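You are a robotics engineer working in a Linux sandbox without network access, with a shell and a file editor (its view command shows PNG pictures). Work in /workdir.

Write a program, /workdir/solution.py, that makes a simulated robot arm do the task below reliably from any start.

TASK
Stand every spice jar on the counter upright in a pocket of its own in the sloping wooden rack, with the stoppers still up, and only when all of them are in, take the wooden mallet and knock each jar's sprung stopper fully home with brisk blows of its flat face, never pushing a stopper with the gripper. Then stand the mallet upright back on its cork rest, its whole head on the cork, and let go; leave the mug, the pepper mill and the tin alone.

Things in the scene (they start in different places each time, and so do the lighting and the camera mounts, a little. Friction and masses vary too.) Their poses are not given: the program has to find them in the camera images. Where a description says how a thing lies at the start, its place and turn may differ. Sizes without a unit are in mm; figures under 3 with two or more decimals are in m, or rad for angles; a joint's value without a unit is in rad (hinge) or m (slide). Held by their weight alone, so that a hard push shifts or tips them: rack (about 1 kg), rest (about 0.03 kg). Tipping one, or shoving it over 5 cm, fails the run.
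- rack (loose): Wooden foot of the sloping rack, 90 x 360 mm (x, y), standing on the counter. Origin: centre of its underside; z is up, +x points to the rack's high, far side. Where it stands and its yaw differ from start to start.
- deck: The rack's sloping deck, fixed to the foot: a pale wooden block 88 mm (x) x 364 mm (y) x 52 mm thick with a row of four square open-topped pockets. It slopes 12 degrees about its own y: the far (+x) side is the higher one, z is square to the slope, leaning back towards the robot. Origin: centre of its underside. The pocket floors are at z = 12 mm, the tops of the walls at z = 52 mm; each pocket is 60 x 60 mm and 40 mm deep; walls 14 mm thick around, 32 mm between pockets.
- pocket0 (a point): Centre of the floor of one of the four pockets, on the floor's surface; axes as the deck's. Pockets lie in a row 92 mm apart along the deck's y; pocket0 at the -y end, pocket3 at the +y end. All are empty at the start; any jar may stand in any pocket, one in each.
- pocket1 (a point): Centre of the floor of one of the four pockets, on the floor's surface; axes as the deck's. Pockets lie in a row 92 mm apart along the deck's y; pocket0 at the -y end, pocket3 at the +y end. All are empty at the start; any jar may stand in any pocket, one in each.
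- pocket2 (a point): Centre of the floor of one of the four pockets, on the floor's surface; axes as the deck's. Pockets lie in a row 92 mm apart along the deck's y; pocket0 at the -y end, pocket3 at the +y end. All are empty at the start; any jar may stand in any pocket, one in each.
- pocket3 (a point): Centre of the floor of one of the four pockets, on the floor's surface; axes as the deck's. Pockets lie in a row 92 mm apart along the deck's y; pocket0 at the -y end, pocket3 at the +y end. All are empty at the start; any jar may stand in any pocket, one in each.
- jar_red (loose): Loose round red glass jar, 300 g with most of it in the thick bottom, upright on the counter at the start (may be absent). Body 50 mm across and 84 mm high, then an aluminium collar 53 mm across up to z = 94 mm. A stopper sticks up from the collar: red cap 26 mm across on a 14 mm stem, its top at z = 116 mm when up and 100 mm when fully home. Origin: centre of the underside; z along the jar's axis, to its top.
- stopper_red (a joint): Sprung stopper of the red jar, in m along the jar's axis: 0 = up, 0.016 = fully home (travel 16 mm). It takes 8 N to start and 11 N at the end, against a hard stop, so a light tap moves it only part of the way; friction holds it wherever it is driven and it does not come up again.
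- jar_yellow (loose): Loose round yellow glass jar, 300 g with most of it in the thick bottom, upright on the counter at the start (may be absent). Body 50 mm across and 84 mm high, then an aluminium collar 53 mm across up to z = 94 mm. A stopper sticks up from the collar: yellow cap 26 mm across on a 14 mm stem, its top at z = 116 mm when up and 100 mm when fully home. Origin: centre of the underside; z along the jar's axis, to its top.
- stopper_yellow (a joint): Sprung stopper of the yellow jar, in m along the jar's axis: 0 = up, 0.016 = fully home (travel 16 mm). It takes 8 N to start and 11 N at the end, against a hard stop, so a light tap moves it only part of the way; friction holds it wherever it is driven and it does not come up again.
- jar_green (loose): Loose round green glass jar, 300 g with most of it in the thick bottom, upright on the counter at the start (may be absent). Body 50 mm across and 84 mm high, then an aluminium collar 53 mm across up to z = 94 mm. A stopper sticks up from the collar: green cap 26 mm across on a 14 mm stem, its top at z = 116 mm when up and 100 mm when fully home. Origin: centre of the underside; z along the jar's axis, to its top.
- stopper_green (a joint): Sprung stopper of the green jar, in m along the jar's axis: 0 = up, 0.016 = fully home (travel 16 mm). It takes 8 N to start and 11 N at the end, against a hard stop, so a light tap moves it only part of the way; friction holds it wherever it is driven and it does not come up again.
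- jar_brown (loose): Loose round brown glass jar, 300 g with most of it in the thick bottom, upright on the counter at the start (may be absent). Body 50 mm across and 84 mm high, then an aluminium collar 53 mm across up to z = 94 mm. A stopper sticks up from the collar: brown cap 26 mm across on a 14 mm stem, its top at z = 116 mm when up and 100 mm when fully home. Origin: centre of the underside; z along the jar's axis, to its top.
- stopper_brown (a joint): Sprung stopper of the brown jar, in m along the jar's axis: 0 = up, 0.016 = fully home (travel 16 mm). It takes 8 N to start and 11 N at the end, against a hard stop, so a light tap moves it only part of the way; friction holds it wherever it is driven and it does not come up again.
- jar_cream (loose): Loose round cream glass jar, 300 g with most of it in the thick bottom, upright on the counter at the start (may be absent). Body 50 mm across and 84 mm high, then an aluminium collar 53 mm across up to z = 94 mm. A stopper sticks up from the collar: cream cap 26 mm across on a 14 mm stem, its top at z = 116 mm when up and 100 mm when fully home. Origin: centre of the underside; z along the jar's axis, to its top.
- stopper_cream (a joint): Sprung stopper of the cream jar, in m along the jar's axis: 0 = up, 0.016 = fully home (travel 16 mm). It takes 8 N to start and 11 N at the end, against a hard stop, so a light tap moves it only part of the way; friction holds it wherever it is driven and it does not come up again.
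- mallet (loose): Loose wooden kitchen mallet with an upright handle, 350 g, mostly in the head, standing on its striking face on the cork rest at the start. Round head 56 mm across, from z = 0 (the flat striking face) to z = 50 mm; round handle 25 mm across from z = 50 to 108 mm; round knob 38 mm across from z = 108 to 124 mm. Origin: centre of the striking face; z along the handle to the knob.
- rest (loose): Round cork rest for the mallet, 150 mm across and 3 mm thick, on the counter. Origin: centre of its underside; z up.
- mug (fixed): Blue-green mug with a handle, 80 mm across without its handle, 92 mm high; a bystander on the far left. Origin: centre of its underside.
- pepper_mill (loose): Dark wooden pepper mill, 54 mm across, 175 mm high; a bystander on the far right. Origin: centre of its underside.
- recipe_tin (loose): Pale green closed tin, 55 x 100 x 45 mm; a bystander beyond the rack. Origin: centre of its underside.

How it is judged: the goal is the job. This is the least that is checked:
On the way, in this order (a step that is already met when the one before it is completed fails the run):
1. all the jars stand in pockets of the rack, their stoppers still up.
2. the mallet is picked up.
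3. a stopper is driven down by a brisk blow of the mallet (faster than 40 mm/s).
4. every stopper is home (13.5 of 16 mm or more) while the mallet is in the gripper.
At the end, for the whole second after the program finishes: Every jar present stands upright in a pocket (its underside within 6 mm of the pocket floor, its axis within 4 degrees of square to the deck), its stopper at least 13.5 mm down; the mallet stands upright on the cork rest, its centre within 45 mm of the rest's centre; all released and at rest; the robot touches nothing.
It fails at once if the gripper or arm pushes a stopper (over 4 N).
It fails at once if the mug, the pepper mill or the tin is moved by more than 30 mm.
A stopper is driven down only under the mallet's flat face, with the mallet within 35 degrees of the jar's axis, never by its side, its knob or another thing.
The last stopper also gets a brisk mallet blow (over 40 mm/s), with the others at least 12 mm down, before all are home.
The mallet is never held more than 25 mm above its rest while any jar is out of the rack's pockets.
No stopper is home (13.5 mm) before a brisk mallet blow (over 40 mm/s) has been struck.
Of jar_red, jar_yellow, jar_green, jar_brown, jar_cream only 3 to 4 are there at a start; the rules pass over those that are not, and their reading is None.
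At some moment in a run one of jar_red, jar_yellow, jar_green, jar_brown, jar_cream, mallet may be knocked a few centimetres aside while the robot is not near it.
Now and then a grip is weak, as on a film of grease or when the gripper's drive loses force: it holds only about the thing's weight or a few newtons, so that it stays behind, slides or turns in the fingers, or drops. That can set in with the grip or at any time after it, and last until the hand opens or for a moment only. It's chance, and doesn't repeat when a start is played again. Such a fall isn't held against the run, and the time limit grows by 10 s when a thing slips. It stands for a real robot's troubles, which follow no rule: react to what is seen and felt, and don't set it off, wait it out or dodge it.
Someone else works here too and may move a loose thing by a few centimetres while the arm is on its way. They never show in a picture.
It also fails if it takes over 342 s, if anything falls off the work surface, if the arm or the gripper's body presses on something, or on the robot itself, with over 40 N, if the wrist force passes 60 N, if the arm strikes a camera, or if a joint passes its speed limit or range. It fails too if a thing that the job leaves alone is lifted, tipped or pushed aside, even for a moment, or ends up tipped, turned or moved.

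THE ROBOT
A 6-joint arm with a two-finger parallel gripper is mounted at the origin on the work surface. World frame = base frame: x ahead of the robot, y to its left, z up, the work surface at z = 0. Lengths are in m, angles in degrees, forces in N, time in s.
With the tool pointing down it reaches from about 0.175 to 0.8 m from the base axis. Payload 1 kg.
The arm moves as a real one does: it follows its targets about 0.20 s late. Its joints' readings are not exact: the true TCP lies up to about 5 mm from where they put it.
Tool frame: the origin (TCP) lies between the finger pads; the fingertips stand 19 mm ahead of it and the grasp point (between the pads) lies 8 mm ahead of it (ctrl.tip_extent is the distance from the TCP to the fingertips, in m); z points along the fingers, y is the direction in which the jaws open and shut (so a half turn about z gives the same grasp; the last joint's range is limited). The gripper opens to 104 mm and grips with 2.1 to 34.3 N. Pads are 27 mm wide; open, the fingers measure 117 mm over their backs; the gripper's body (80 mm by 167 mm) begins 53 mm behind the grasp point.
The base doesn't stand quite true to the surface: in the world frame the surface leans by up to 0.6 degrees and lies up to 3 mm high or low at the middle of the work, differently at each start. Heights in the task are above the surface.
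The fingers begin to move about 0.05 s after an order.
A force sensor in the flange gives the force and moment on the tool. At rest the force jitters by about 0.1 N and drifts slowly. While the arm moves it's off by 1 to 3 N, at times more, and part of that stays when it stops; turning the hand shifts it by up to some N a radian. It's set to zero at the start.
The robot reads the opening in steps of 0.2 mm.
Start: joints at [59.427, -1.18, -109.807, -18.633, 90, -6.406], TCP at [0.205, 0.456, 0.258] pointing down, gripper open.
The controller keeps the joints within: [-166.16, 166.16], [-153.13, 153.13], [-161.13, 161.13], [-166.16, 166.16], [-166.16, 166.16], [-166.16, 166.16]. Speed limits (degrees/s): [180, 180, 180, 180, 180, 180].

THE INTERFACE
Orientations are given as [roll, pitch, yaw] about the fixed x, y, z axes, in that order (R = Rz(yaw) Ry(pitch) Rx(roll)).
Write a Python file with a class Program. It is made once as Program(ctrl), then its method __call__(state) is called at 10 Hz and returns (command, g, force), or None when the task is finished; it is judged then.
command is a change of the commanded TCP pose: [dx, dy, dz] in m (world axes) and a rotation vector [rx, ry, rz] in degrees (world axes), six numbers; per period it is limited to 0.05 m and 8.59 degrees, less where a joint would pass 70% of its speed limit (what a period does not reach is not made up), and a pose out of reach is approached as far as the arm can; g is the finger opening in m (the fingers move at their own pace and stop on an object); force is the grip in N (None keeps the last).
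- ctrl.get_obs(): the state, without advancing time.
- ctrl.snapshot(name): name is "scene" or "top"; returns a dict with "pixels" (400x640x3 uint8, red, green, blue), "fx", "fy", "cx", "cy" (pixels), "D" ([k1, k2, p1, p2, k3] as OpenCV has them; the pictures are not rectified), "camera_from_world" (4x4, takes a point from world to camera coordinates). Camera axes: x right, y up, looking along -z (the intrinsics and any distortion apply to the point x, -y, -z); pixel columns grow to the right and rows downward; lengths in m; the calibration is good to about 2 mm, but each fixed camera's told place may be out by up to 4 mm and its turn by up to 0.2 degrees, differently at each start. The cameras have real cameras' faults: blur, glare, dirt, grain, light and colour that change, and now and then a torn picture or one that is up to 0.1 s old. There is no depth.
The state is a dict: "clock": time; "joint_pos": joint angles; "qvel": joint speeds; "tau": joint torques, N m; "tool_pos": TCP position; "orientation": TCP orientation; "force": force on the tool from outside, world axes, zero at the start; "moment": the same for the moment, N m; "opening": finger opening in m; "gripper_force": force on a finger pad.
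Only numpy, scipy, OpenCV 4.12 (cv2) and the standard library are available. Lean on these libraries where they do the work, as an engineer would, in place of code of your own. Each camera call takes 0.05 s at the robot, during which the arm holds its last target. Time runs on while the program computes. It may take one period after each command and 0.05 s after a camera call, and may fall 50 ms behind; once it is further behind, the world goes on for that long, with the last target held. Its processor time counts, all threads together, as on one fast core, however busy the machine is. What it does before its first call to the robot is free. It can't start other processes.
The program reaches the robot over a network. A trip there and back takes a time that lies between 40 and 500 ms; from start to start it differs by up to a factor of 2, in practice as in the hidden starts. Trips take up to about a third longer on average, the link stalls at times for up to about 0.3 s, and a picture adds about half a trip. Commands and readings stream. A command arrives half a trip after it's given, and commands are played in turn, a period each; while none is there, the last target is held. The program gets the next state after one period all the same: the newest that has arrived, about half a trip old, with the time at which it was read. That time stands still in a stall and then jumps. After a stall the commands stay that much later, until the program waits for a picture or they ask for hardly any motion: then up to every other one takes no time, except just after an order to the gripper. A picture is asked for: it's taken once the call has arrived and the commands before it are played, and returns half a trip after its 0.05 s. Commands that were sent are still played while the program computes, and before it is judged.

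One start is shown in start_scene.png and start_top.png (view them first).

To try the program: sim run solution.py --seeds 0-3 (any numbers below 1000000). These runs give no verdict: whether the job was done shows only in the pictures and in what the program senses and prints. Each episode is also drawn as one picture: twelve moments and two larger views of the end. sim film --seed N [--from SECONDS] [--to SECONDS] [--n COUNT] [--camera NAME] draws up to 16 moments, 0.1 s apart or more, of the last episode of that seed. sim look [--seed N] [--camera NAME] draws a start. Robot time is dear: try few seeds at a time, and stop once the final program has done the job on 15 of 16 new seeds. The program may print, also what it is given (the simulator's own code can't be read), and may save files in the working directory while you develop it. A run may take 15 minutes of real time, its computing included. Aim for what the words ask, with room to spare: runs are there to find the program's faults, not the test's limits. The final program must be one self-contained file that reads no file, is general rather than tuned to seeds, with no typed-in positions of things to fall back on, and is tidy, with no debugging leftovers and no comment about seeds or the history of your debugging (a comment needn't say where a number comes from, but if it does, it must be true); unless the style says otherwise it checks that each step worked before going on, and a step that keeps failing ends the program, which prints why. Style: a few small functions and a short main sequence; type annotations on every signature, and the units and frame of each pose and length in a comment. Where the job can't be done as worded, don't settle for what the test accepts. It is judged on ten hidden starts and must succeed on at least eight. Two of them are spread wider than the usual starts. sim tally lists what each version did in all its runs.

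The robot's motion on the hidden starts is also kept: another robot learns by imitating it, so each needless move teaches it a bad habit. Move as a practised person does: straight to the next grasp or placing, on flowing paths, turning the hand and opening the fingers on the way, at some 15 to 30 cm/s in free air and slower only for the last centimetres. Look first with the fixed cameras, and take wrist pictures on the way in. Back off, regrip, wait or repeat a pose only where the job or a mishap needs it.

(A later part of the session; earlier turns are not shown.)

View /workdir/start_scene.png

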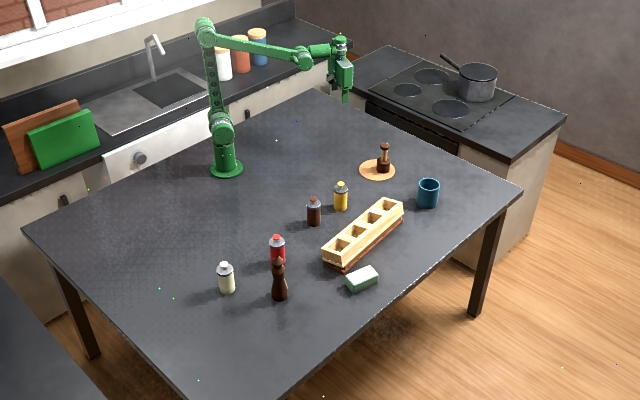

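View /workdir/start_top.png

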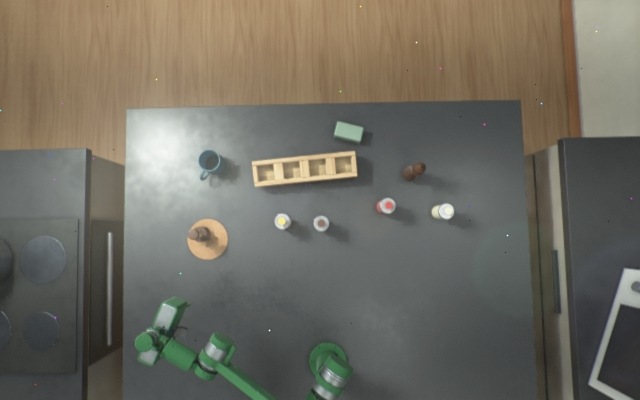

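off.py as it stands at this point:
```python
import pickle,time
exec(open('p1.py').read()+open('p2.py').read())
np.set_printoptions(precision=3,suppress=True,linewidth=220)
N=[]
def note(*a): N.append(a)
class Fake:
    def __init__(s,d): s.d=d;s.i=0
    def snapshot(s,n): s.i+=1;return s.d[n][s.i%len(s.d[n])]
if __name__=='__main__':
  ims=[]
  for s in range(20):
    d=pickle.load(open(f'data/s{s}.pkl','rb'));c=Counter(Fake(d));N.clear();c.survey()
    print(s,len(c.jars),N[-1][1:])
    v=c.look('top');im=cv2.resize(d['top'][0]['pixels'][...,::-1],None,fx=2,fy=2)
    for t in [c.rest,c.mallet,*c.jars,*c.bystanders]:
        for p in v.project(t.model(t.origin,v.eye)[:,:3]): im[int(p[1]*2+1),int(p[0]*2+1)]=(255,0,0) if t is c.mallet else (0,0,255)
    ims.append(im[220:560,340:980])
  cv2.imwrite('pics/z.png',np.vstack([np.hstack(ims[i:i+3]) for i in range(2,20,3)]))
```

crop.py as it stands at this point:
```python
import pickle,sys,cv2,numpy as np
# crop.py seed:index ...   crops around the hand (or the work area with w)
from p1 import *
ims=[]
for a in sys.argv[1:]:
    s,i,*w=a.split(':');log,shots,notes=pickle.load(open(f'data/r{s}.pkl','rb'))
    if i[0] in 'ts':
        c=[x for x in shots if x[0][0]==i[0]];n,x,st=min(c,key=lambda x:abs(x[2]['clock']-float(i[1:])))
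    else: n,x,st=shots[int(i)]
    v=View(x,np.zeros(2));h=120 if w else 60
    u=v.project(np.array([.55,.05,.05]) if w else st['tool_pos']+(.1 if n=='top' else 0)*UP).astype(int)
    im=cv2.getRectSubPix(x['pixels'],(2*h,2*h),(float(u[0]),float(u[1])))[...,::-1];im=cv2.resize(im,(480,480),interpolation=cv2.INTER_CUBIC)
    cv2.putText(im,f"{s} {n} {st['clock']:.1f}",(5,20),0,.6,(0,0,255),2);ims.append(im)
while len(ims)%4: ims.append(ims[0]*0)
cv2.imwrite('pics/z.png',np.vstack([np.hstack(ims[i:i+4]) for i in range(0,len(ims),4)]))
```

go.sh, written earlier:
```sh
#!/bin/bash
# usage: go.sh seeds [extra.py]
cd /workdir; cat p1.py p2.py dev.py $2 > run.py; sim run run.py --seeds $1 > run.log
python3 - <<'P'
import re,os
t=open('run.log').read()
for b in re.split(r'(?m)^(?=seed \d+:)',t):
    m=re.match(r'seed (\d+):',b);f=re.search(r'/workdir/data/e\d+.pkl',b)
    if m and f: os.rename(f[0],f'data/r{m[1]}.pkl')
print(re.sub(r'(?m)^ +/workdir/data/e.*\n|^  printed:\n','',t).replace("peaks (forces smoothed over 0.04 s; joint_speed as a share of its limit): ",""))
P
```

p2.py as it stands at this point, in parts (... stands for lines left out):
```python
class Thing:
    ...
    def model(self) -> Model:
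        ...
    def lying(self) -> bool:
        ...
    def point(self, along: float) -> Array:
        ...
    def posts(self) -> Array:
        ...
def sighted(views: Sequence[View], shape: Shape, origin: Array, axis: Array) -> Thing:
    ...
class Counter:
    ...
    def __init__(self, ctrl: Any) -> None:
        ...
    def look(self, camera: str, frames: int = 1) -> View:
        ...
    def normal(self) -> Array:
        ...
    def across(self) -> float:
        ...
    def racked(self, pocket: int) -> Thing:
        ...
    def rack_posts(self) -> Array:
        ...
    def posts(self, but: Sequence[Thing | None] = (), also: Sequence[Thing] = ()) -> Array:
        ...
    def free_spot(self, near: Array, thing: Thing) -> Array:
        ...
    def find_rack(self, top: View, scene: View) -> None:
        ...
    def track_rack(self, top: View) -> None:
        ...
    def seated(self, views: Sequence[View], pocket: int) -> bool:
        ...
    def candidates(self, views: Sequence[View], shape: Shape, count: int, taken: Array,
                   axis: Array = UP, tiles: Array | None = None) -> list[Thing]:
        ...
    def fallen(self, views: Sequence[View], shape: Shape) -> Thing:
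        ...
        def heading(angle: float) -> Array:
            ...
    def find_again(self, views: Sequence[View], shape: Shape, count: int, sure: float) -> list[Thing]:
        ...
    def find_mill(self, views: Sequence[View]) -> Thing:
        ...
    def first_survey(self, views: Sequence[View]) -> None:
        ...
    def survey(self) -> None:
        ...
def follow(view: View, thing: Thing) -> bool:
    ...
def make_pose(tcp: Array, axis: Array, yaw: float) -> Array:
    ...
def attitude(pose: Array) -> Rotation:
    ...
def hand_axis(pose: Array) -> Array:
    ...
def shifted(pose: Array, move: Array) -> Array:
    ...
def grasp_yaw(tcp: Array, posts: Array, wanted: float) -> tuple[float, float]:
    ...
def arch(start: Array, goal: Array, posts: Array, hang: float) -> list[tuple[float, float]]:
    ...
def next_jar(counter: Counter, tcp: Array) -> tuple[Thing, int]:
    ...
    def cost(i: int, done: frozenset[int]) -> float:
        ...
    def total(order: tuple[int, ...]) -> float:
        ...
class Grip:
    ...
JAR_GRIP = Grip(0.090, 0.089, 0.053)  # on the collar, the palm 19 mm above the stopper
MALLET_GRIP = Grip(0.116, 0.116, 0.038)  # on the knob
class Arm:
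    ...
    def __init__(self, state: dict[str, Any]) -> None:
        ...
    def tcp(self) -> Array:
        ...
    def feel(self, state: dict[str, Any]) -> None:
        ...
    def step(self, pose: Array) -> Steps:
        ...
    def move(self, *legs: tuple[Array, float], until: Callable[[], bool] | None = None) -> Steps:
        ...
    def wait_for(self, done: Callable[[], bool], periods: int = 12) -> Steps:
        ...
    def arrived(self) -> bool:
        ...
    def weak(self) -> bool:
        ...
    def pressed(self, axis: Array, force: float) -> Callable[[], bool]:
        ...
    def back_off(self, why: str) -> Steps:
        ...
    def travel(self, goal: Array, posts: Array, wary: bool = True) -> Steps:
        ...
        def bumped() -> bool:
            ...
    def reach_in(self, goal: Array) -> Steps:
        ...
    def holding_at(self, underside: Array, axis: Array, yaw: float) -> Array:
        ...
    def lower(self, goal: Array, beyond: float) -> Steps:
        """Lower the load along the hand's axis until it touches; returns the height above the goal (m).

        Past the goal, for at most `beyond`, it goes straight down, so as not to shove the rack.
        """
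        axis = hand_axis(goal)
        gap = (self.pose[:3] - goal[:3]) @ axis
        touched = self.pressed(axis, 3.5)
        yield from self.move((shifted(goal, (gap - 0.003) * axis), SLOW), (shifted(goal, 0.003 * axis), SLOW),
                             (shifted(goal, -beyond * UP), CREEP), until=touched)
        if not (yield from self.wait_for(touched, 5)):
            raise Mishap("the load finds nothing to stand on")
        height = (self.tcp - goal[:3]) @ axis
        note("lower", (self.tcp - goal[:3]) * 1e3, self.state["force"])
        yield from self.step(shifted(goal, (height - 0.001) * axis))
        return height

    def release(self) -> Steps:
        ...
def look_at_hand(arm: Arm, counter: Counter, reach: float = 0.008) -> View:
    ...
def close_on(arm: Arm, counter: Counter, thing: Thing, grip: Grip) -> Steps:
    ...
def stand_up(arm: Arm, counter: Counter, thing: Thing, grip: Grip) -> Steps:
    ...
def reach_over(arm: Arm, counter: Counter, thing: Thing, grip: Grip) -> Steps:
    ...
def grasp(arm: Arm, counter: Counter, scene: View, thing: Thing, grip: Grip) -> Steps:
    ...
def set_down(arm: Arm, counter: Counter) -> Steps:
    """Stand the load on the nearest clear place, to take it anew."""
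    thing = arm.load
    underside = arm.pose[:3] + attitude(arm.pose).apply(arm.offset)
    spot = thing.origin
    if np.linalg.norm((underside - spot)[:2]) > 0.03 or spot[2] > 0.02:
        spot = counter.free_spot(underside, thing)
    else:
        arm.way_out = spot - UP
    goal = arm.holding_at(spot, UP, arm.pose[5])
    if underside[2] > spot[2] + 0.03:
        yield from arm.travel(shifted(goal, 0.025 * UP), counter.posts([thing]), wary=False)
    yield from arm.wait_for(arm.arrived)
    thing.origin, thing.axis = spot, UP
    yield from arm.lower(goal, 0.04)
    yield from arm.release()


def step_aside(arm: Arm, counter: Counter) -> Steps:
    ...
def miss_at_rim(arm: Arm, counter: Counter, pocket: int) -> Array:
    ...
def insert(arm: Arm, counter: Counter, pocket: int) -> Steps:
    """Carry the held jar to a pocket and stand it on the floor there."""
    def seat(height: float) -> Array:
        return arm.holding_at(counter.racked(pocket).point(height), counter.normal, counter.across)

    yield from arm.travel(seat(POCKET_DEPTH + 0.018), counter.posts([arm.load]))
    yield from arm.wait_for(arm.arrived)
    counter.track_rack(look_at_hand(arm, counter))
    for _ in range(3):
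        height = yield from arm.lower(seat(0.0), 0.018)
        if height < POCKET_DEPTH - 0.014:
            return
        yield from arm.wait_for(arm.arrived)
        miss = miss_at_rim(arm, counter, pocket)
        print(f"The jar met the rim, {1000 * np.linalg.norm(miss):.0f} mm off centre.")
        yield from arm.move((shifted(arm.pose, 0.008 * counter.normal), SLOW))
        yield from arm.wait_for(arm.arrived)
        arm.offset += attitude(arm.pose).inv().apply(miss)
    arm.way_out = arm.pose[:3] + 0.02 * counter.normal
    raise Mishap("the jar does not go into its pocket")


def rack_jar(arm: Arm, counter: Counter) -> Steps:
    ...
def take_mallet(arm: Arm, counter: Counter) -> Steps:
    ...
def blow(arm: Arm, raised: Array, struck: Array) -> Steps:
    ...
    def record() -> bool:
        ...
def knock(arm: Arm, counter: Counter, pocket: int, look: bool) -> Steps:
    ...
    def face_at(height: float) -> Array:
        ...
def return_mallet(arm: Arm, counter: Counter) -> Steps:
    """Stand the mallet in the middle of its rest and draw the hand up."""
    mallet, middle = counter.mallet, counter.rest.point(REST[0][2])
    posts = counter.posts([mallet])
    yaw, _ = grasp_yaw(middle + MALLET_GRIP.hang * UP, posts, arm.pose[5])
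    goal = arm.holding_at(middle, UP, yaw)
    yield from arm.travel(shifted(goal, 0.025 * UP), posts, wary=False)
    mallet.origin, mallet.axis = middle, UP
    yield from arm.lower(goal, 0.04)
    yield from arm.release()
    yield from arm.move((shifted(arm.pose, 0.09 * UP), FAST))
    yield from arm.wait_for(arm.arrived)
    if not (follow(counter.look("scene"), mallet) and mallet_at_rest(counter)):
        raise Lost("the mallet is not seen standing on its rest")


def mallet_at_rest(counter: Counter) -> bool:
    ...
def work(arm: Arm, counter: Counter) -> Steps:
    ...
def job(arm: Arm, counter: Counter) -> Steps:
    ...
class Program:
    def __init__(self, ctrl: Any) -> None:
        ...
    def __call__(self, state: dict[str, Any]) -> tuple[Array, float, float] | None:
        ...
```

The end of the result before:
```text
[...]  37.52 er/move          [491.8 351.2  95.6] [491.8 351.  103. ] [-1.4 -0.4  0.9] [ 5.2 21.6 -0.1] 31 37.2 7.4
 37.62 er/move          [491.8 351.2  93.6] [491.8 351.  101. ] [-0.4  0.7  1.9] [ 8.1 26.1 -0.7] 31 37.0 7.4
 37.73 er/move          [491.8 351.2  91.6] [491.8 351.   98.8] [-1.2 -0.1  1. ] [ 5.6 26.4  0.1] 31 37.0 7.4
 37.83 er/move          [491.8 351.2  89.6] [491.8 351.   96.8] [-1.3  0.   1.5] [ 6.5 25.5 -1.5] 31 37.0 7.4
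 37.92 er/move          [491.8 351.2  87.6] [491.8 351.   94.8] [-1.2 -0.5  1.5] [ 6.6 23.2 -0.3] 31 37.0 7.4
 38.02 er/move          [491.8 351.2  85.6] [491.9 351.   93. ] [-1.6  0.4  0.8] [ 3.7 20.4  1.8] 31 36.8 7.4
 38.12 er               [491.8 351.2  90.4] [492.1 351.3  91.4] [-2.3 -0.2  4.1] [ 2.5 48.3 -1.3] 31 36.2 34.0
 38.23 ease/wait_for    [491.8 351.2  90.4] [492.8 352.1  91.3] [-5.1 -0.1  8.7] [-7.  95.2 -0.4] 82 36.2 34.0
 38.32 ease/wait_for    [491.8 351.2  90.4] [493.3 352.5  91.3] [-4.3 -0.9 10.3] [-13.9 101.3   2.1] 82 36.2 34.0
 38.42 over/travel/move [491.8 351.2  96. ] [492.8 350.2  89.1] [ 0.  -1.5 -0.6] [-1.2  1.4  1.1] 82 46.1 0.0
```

```bash
cd /workdir; python3 - <<'E'
t=open('p2.py').read()
t=t.replace('''        if not (yield from self.wait_for(touched, 5)):
            raise Mishap("the load finds nothing to stand on")
''','''        yield from self.wait_for(lambda: touched() or self.arrived(), 5)
''')
t=t.replace("arm.lower(seat(0.0), 0.018)","arm.lower(seat(0.0), 0.009)")
t=t.replace('''    yield from arm.lower(goal, 0.04)
    yield from arm.release()


def step_aside''','''    yield from arm.lower(goal, 0.04 if thing.shape is MALLET and counter.struck else 0.003)
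    yield from arm.release()


def step_aside''').replace("0.04 if thing.shape is MALLET and counter.struck else 0.003","0.003")
open('p2.py','w').write(t)
E
cat > meas.py <<'E'

def measure(arm,c,k):
    top,st=c.look('top'),c.ctrl.get_obs();sc=c.look('scene');D=deck_axes(c.yaw)
    R=Rotation.from_euler('xyz',st['orientation'],degrees=True).as_matrix()
    h=fit_hand(top,st['tool_pos']+arm.bias,R,.008)
    if h is None: h=st['tool_pos']+arm.bias
    b=h+R@arm.offset;f=c.racked(k).origin
    E=stack_model(JAR,-R[:,2])(b,sc.eye);z=(E[:,:3]-b)@D[:,2];E=E[(z<.06)&((E[:,:3]-f)@D[:,2]>.045)]
    mv=grid(.012,.012,.0005)@D.T;m=mv[sc.match(E,mv,True).argmax()];u=unit(np.cross(D[:,2],sc.eye-b))
    return np.r_[((h-st['tool_pos'])@D)[:2],((b-f)@D)[:2],m@u,m@np.cross(u,D[:,2])]*1e3
def insert(arm,c,k):
    def seat(height): return arm.holding_at(c.racked(k).point(height),c.normal,c.across)
    d=(seat(0)-arm.pose)[:2];q0=np.degrees(np.arctan2(seat(0)[1],seat(0)[0])-np.arctan2(arm.pose[1],arm.pose[0]));b0=arm.bias@deck_axes(c.yaw)*1e3
    yield from arm.travel(seat(.058),c.posts([arm.load]))
    yield from arm.wait_for(arm.arrived)
    c.track_rack(look_at_hand(arm,c));b1=arm.bias@deck_axes(c.yaw)*1e3
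    m1=measure(arm,c,k)
    x=deck_axes(c.yaw)[:,0]*-.002
    hit=yield from arm.move((shifted(seat(.055),x),SLOW),(shifted(seat(.03),x),SLOW),until=arm.pressed(c.normal,3.5))
    yield from arm.wait_for(lambda:False,4)
    m2=measure(arm,c,k)
    F={'float':'{:5.1f}'.format}
    print(k,'dq1 %4.0f'%q0,*[np.array2string(a,formatter=F) for a in(b0[:2],b1[:2],m1,m2)],hit)
    yield from arm.lower(shifted(seat(0),x),.009)
def take_mallet(arm,c):
    yield from step_aside(arm,c);v=c.look('top'),c.look('scene');c.track_rack(v[0])
    for k in sorted(c.filled,reverse=True):
        j=c.racked(k);print('  end',k,((refine(v[:1],j.model,j.origin,.004)-j.origin)@deck_axes(c.yaw)*1e3).round(1))
    raise KeyboardInterrupt
_job=job
def job(a,c):
    try: yield from _job(a,c)
    except KeyboardInterrupt: pass
E
./go.sh 0-3 meas.py
```

```text
seed 0: ran (42.48 s, 0.94 s of it while the program computed)
  {'wrist_N': 9.94, 'joint_speed': 0.35}
    3 dq1    0 [  2.5   2.5] [  3.3   1.2] [  3.3   1.2  -0.2  -1.1   2.8 -16.4] [  3.6   1.8  -1.1   1.0   2.4 -16.1] False
    2 dq1   10 [  2.4   3.0] [  3.0   0.1] [  3.8   0.8  -1.5  -3.2   0.2   2.2] [  3.7   1.3  -0.3   1.7   0.3 -14.1] False
    1 dq1    4 [  3.3   0.7] [  3.4   0.3] [  3.9   0.4  -0.2  -0.4  -6.0   0.4] [  4.0  -0.1  -1.0  -0.3  -6.6  13.1] False
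    0 dq1   23 [  2.4   0.5] [  4.0  -0.1] [  3.9   0.4   2.4  -0.0   0.9  -1.5] [  3.9   0.4  -2.1   1.3   1.1  -7.1] False
      end 3 [-0.1  0.3  0. ]
      end 2 [ 3.4  1.1 -0.7]
      end 1 [ 2.8 -0.4 -0.6]
      end 0 [ 0.1  1.  -0. ]
seed 1: ran (43.59 s, 0.82 s of it while the program computed)
  {'wrist_N': 9.39, 'joint_speed': 0.37}
    3 dq1  -18 [  2.3   7.2] [  3.6   6.4] [  6.1   6.5   3.7  -0.3   0.9  -8.0] [  6.7   6.9   1.8  -0.1  -0.1 -15.0] False
    2 dq1    6 [ -0.7   7.2] [  2.1   6.7] [  6.6   7.0   4.9   1.6  -1.9  -4.8] [  6.5   6.5   3.3  -1.5  -2.8 -15.7] False
    1 dq1   35 [ -0.8   7.2] [ -0.4   6.7] [  0.2   7.1   0.2   0.2   4.0  -3.1] [  0.2   7.1  -1.1   0.6   3.8  -5.9] False
    0 dq1   38 [ -0.8   7.2] [ -1.3   7.3] [ -0.8   7.2  -1.9  -1.3   4.9  -0.2] [ -0.8   7.2  -0.9   0.3  17.0  -0.7] False
      end 3 [-3.8 -1.   0.8]
      end 2 [-0.8 -4.9  0.2]
      end 1 [-0.4 -0.6  0.1]
      end 0 [ 0.4  0.3 -0.1]
seed 2: ran (43.47 s, 0.9 s of it while the program computed)
  {'wrist_N': 11.35, 'joint_speed': 0.34}
    3 dq1   -4 [  4.6   2.3] [  4.7   1.3] [  5.2   1.9   0.7   0.4   3.1  -4.2] [  5.2   1.4  -0.8  -0.3   3.0  10.8] False
    Mishap at 13.6 s: the grip has gone weak.
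    2 dq1   -1 [  4.8   0.8] [  5.3   1.0] [  5.3   1.0  -1.7  -0.7  -0.8 -13.9] [  5.2   1.4  -1.8   0.7   0.5 -14.7] False
    1 dq1   11 [  5.5  -0.0] [  5.0  -0.1] [  5.5  -0.0  -0.7  -0.4   2.2  -3.1] [  5.9   0.6  -0.6   1.1   0.6  13.6] False
    0 dq1   14 [  5.5  -0.0] [  5.1  -0.6] [  5.1  -0.6  -1.5  -1.6   1.3 -14.4] [  5.6  -0.5  -1.2   1.0   1.6 -13.9] False
      end 3 [ 0.1 -2.4 -0. ]
      end 2 [ 2.2 -1.  -0.5]
      end 1 [ 3.1 -0.8 -0.7]
      end 0 [ 2.3  2.1 -0.5]
seed 3: ran (45.2 s, 0.91 s of it while the program computed)
  {'wrist_N': 10.39, 'joint_speed': 0.33}; upsets: ['jar_red was moved 25 mm at 12.0 s', 'mallet knocked at 36.9 s']
    3 dq1    0 [  0.9  -2.0] [  0.9  -2.0] [  0.9  -2.0   0.3   0.4   2.7  -3.0] [  1.4  -2.1  -0.9   0.1   1.9 -11.8] False
    Mishap at 14.3 s: the grip has gone weak.
    2 dq1   21 [  0.4  -3.5] [  0.9  -2.5] [  0.9  -2.5  -0.5   0.4   2.1  -0.0] [  1.4  -2.0  -1.1   0.8   1.5  12.7] False
    1 dq1   12 [  1.3  -4.5] [  1.4  -3.5] [  1.4  -3.5  -0.9   1.3   0.4  -0.3] [  1.9  -3.1  -1.2   1.4  -0.5  -6.4] False
    0 dq1   17 [  0.9  -3.5] [  1.4  -3.5] [  1.4  -3.5   0.7  -0.1   3.2  -0.1] [  1.4  -3.5  -1.5   0.4   1.6 -11.9] False
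      end 3 [-0.  -0.7  0. ]
      end 2 [ 2.  -0.1 -0.4]
      end 1 [ 2.3  0.2 -0.5]
      end 0 [ 0.3  0.3 -0.1]
seed 0 drawn, picture: /workdir/pics/film_49_0.png
seed 1 drawn, picture: /workdir/pics/film_49_1.png
seed 2 drawn, picture: /workdir/pics/film_49_2.png
seed 3 drawn, picture: /workdir/pics/film_49_3.png
4 run
```

```bash
cd /workdir; cat > t10.py <<'E'
from off import *
import glob
rows=[]
for f in sorted(glob.glob('data/r*.pkl')):
    log,shots,notes=pickle.load(open(f,'rb'))
    for n in notes:
        if ' lower ' not in n: continue
        T=float(n.split()[0]);z=float(n.split('[')[1].split(']')[0].split()[2])
        i=min(range(len(log)),key=lambda i:abs(log[i]['clock']-T))
        if log[i]['opening']<.05 or abs(log[i]['pose'][4])<.1: continue
        R=Rotation.from_euler('xyz',log[i]['orientation'],degrees=True).as_matrix();D=np.c_[R[:,1],R[:,0],-R[:,2]]
        B=log[i-7:i-2];f0=np.mean([l['force'] for l in B],0);m0=np.mean([l['moment'] for l in B],0)
        A=[l for l in log[i:i+5] if (l['force']-f0)@D[:,2]>6]
        if not A: continue
        F=(np.mean([l['force'] for l in A],0)-f0)@D;M=(np.mean([l['moment'] for l in A],0)-m0)@D
        rows.append((f[5:-4],T,z,F,M))
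X=np.array([np.r_[r[3],r[4]] for r in rows if r[2]<20])
print(np.linalg.lstsq(X[:,[0,2]],X[:,4],rcond=None)[0],np.linalg.lstsq(X[:,[1,2]],X[:,3],rcond=None)[0])
for L in(.26,):
  for f,T,z,F,M in rows: print(f,T,'RIM' if z>20 else '   ',F.round(1),(np.array([-(M[1]+L*F[0]),M[0]-L*F[1]])/F[2]*1e3).round())
E
python3 t10.py; python3 crop.py 1:t5 1:t7.5 1:t17 1:t27
```

View /workdir/pics/z.png

```text
[-0.199  0.023] [ 0.134 -0.001]
r0 10.4     [-0.8  0.3  9.4] [-22. -15.]
r0 19.5     [-2.2  0.3 11.3] [-19.  -9.]
r0 28.3     [-2.3  0.7 10.3] [ -3. -16.]
r0 38.0     [-1.7  0.3  9.2] [-17.  -5.]
r1 10.0     [-0.4 -0.4 10.3] [-24.  10.]
r1 18.7     [-2.4  0.5 10.3] [-12.   1.]
r1 28.8     [-2.6  1.3 10.1] [-14. -22.]
r1 39.0     [-1.7  1.3  8.5] [ -7. -20.]
r10 9.2     [-1.1 -0.9  8.5] [-8. 11.]
r10 21.2     [-3.1 -0.1 10.2] [-13.  -2.]
r10 29.5     [-2.5  0.1  8.4] [-2.  3.]
r11 8.8     [-1.4 -1.4 10.9] [-14.  14.]
r11 15.7     [-3.1 -1.4 12.4] [-5. 24.]
r11 23.3     [-4.3  0.9 14.8] [ -9. -15.]
r11 30.8     [-2.2  1.1 12.6] [-22. -13.]
r12 9.1     [-0.9 -1.6 11.1] [-21.  14.]
r12 15.8 RIM [-0.5 -0.1 10.8] [19. -5.]
r12 18.7     [-5.3 -0.8 14.9] [-30.   1.]
r12 26.3     [-2.2 -0.7 11.9] [-22.  15.]
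r13 21.5     [-2.  -1.  12.1] [-18.   7.]
r13 41.9     [-2.   0.8 11. ] [-28. -21.]
r14 20.3     [-1.  -0.   9.3] [18. -6.]
r2 10.0     [-1.1 -0.9 11.2] [-16.   2.]
r2 22.3     [-3.1 -0.6 10.4] [-9.  8.]
r2 30.6     [-1.9  0.   9.2] [ 4. -4.]
r2 39.4     [-1.8 -0.2 11.6] [-24.  13.]
r3 23.5     [-3.   0.2 11.2] [-11.  -7.]
r3 31.8     [-2.8  0.8 10.6] [  8. -14.]
r3 40.7     [-2.4  0.9 10.5] [ -1. -12.]
r4 9.1     [-1.3 -0.6  9.3] [-9.  2.]
r4 16.2     [-3.9 -1.1 11.2] [20. 13.]
r4 22.6     [-3.3 -0.1 10.2] [24.  5.]
r4 29.6     [-2.4  0.5  9.1] [-14.  -5.]
r5 11.4 RIM [-0.7 -0.2 11.9] [29. -4.]
r5 14.2     [-1.  -0.7 11.2] [-20.   1.]
r5 20.2 RIM [-3.  -0.8 14.2] [34.  3.]
r5 23.1     [-4.  -3.1 12.5] [ 7. 22.]
r5 30.6     [-3.8 -0.3 12.8] [32. -1.]
r5 43.9     [-2.1  0.3 11.7] [-17.  -4.]
r6 9.6     [-1.  -0.2 12.5] [18. -1.]
r6 16.9     [-1.8  0.5 14.5] [-19.  -1.]
r6 23.2 RIM [-1.2 -3.1 12.7] [ 4. 40.]
r6 25.4 RIM [0.6 1.1 8.6] [ -3. -10.]
r6 27.6 RIM [-1.5  1.5 14.2] [ 33. -13.]
r6 43.3     [-0.9  0.1 11.9] [-29.   4.]
r7 8.3     [-1.1 -1.3 11.5] [-6. 14.]
r7 14.9     [-1.6  0.  11.4] [-16.  -4.]
r7 21.6     [-1.2  0.1 10.2] [-22.   8.]
r8 9.6     [-1.1 -0.7 10.9] [-9. 11.]
r8 18.0     [-1.5 -0.2 10.9] [-35.   0.]
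r8 26.6     [-2.4  0.4 12.7] [-13. -12.]
r8 40.0     [-1.6  0.7  8.7] [-23. -10.]
r9 9.2     [-2.6  0.3 13.2] [-9. -6.]
r9 16.4     [-3.   0.6 12.5] [-15.  -0.]
r9 25.1     [-2.3  1.3 11.3] [-10. -14.]
```

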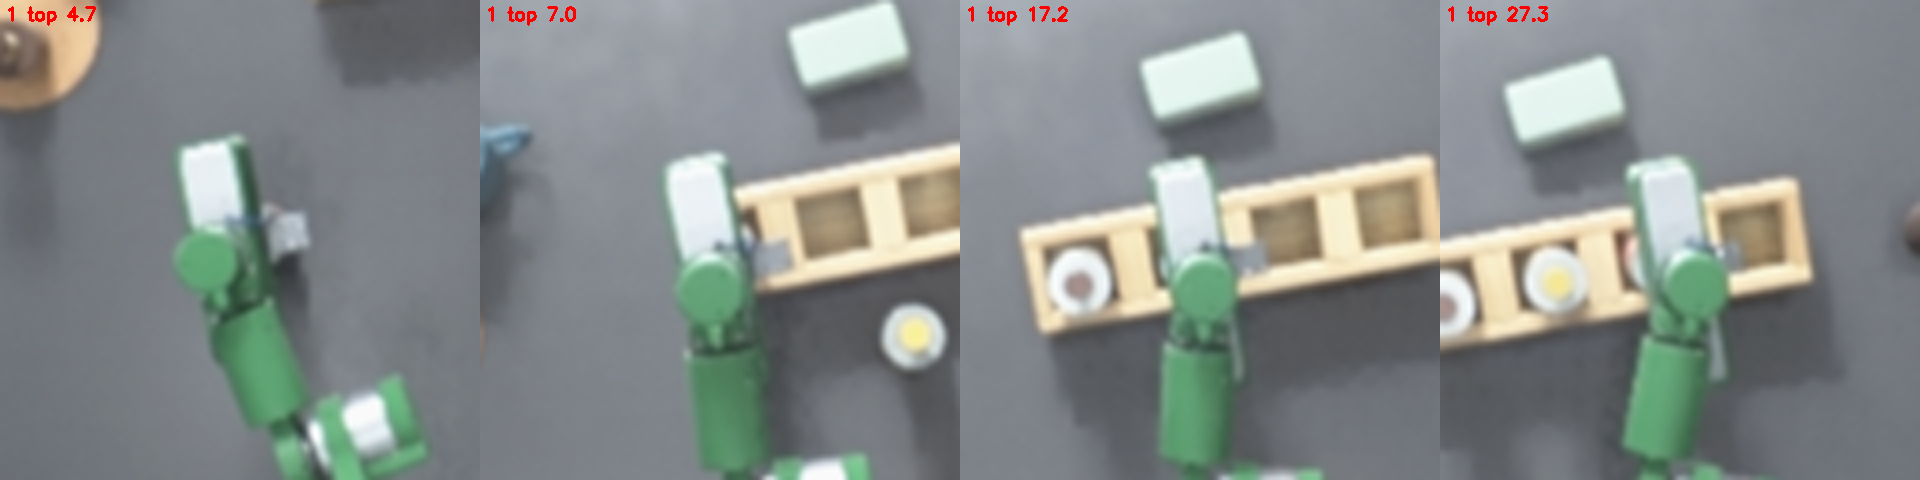

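```bash
cd /workdir; cat > t11.py <<'E'
from off import *
import glob
res={}
mv=grid(.009,.009,.0005)
for f in sorted(glob.glob('data/r*.pkl')):
    log,shots,notes=pickle.load(open(f,'rb'));rows=[]
    for n,x,st in shots[5:]:
        if n!='top' or np.abs(st['qvel']).max()>3 or st['opening']>.075 or np.linalg.norm(st['force'])>6: continue
        v=View(x,np.zeros(2));R=Rotation.from_euler('xyz',st['orientation'],degrees=True).as_matrix();p=st['tool_pos']
        def inw(pal):
            pal=np.array([pal],float);slope=cv2.merge([cv2.transform(v.dx,pal),cv2.transform(v.dy,pal)])
            val,t=v.sample(slope,plate_outline(p,R),mv,True);return np.sum(val.reshape(len(mv),-1,2)*(t[:,::-1]*(1,-1)),2).clip(0)
        a,b,c,d=inw([1,-1,1]),inw([1,-1.3,1]),inw([1,-1.65,1]),inw([1,-2,1])
        rows.append([np.r_[mv[s.mean(1).argmax()][:2]*1e3,abs(R[2,2])<.99] for s in(b,c,d,np.sqrt(a*d),np.minimum(a/2.5,d))])
    r=np.array(rows);res[f]=r
    print(f,*[' '.join('%.0f'%x for x in r[:,k,0])+' |' for k in(0,1,3)])
E=np.concatenate([r[:,:,:2]-np.median(r[:,:,:2],axis=(0,1)) for r in res.values()]);T=np.concatenate([r[:,0,2] for r in res.values()])>0
for m in(T,~T): print(E[m].mean(0).round(2).T,E[m].std(0).round(2).T,(abs(E[m]-E[m].mean(0))>3).sum(0).T,sep='\n')
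E
python3 t11.py
```

```text
data/r0.pkl 3 4 4 4 3 4 4 4 4 4 2 4 4 4 | 2 4 4 4 2 4 4 4 4 4 2 4 4 4 | 2 4 4 4 2 4 4 3 4 4 2 3 3 4 |
data/r1.pkl 5 6 7 6 6 7 -2 -1 -0 -2 -2 -2 -2 | -0 -0 0 0 0 1 -2 -2 -1 -2 -3 -2 -2 | -0 -0 -0 0 0 0 -2 -1 -0 -2 -2 -2 -2 |
data/r10.pkl 0 1 -2 -0 0 -2 0 2 1 | 0 0 -2 -0 0 -2 0 2 0 | 0 0 -2 -1 -0 -2 -0 2 0 |
data/r11.pkl -5 -5 -4 -2 -2 -5 -5 -4 | -5 -5 -5 -2 -2 -5 -5 -4 | -5 -5 -5 -2 -3 -5 -5 -4 |
data/r12.pkl 4 2 1 0 1 5 2 | 3 2 1 0 1 4 2 | 2 2 2 0 1 4 2 |
data/r13.pkl 2 2 2 2 2 | 2 2 2 2 2 | 2 2 2 2 2 |
data/r14.pkl -2 -2 | -2 -2 | -2 -3 |
data/r2.pkl 5 5 6 6 5 6 6 6 5 6 6 5 6 6 | 5 5 5 5 4 5 5 5 5 5 6 5 5 5 | 5 5 5 5 4 5 5 5 5 5 5 5 5 5 |
data/r3.pkl 1 1 2 0 1 1 2 2 2 2 2 2 2 | 0 0 1 0 1 1 2 1 1 2 1 1 2 | 0 0 1 0 1 1 2 0 1 1 1 1 1 |
data/r4.pkl -3 -4 -4 -4 -5 -2 -4 | -4 -4 -4 -4 -5 -2 -4 | -4 -4 -5 -5 -5 -2 -4 |
data/r5.pkl 2 0 0 -1 -1 -2 | 2 0 0 -1 -1 -1 | 2 0 0 -0 -1 -1 |
data/r6.pkl 0 0 -0 0 1 -0 0 -5 -0 | -1 -0 -1 0 0 -0 0 -5 -1 | -1 -1 -1 -0 0 -0 -0 -5 -2 |
data/r7.pkl -2 -1 -2 -1 -1 -2 -2 | -2 -2 -2 -2 -2 -2 -2 | -2 -2 -2 -2 -2 -2 -2 |
data/r8.pkl 1 0 1 0 0 -1 -1 1 1 2 | 1 0 0 0 0 -1 -1 0 1 1 | 0 -0 0 -0 0 -1 -1 0 1 1 |
data/r9.pkl 6 6 6 4 5 6 6 | 5 5 6 4 5 7 6 | 5 5 6 4 5 7 6 |
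[[ 0.8   0.1  -0.5  -0.04 -0.09]
 [-0.53 -0.38  0.14 -0.23  0.  ]]
[[1.75 0.68 0.71 0.6  0.83]
 [0.82 0.59 0.55 0.57 0.58]]
[[6 0 0 0 0]
 [0 0 0 0 0]]
[[ 0.08 -0.08 -0.43 -0.2  -0.25]
 [-0.03  0.2   0.69  0.36  0.49]]
[[1.26 1.11 1.08 1.08 1.  ]
 [0.99 0.76 0.65 0.65 0.67]]
[[1 1 0 1 0]
 [0 0 0 0 0]]
```

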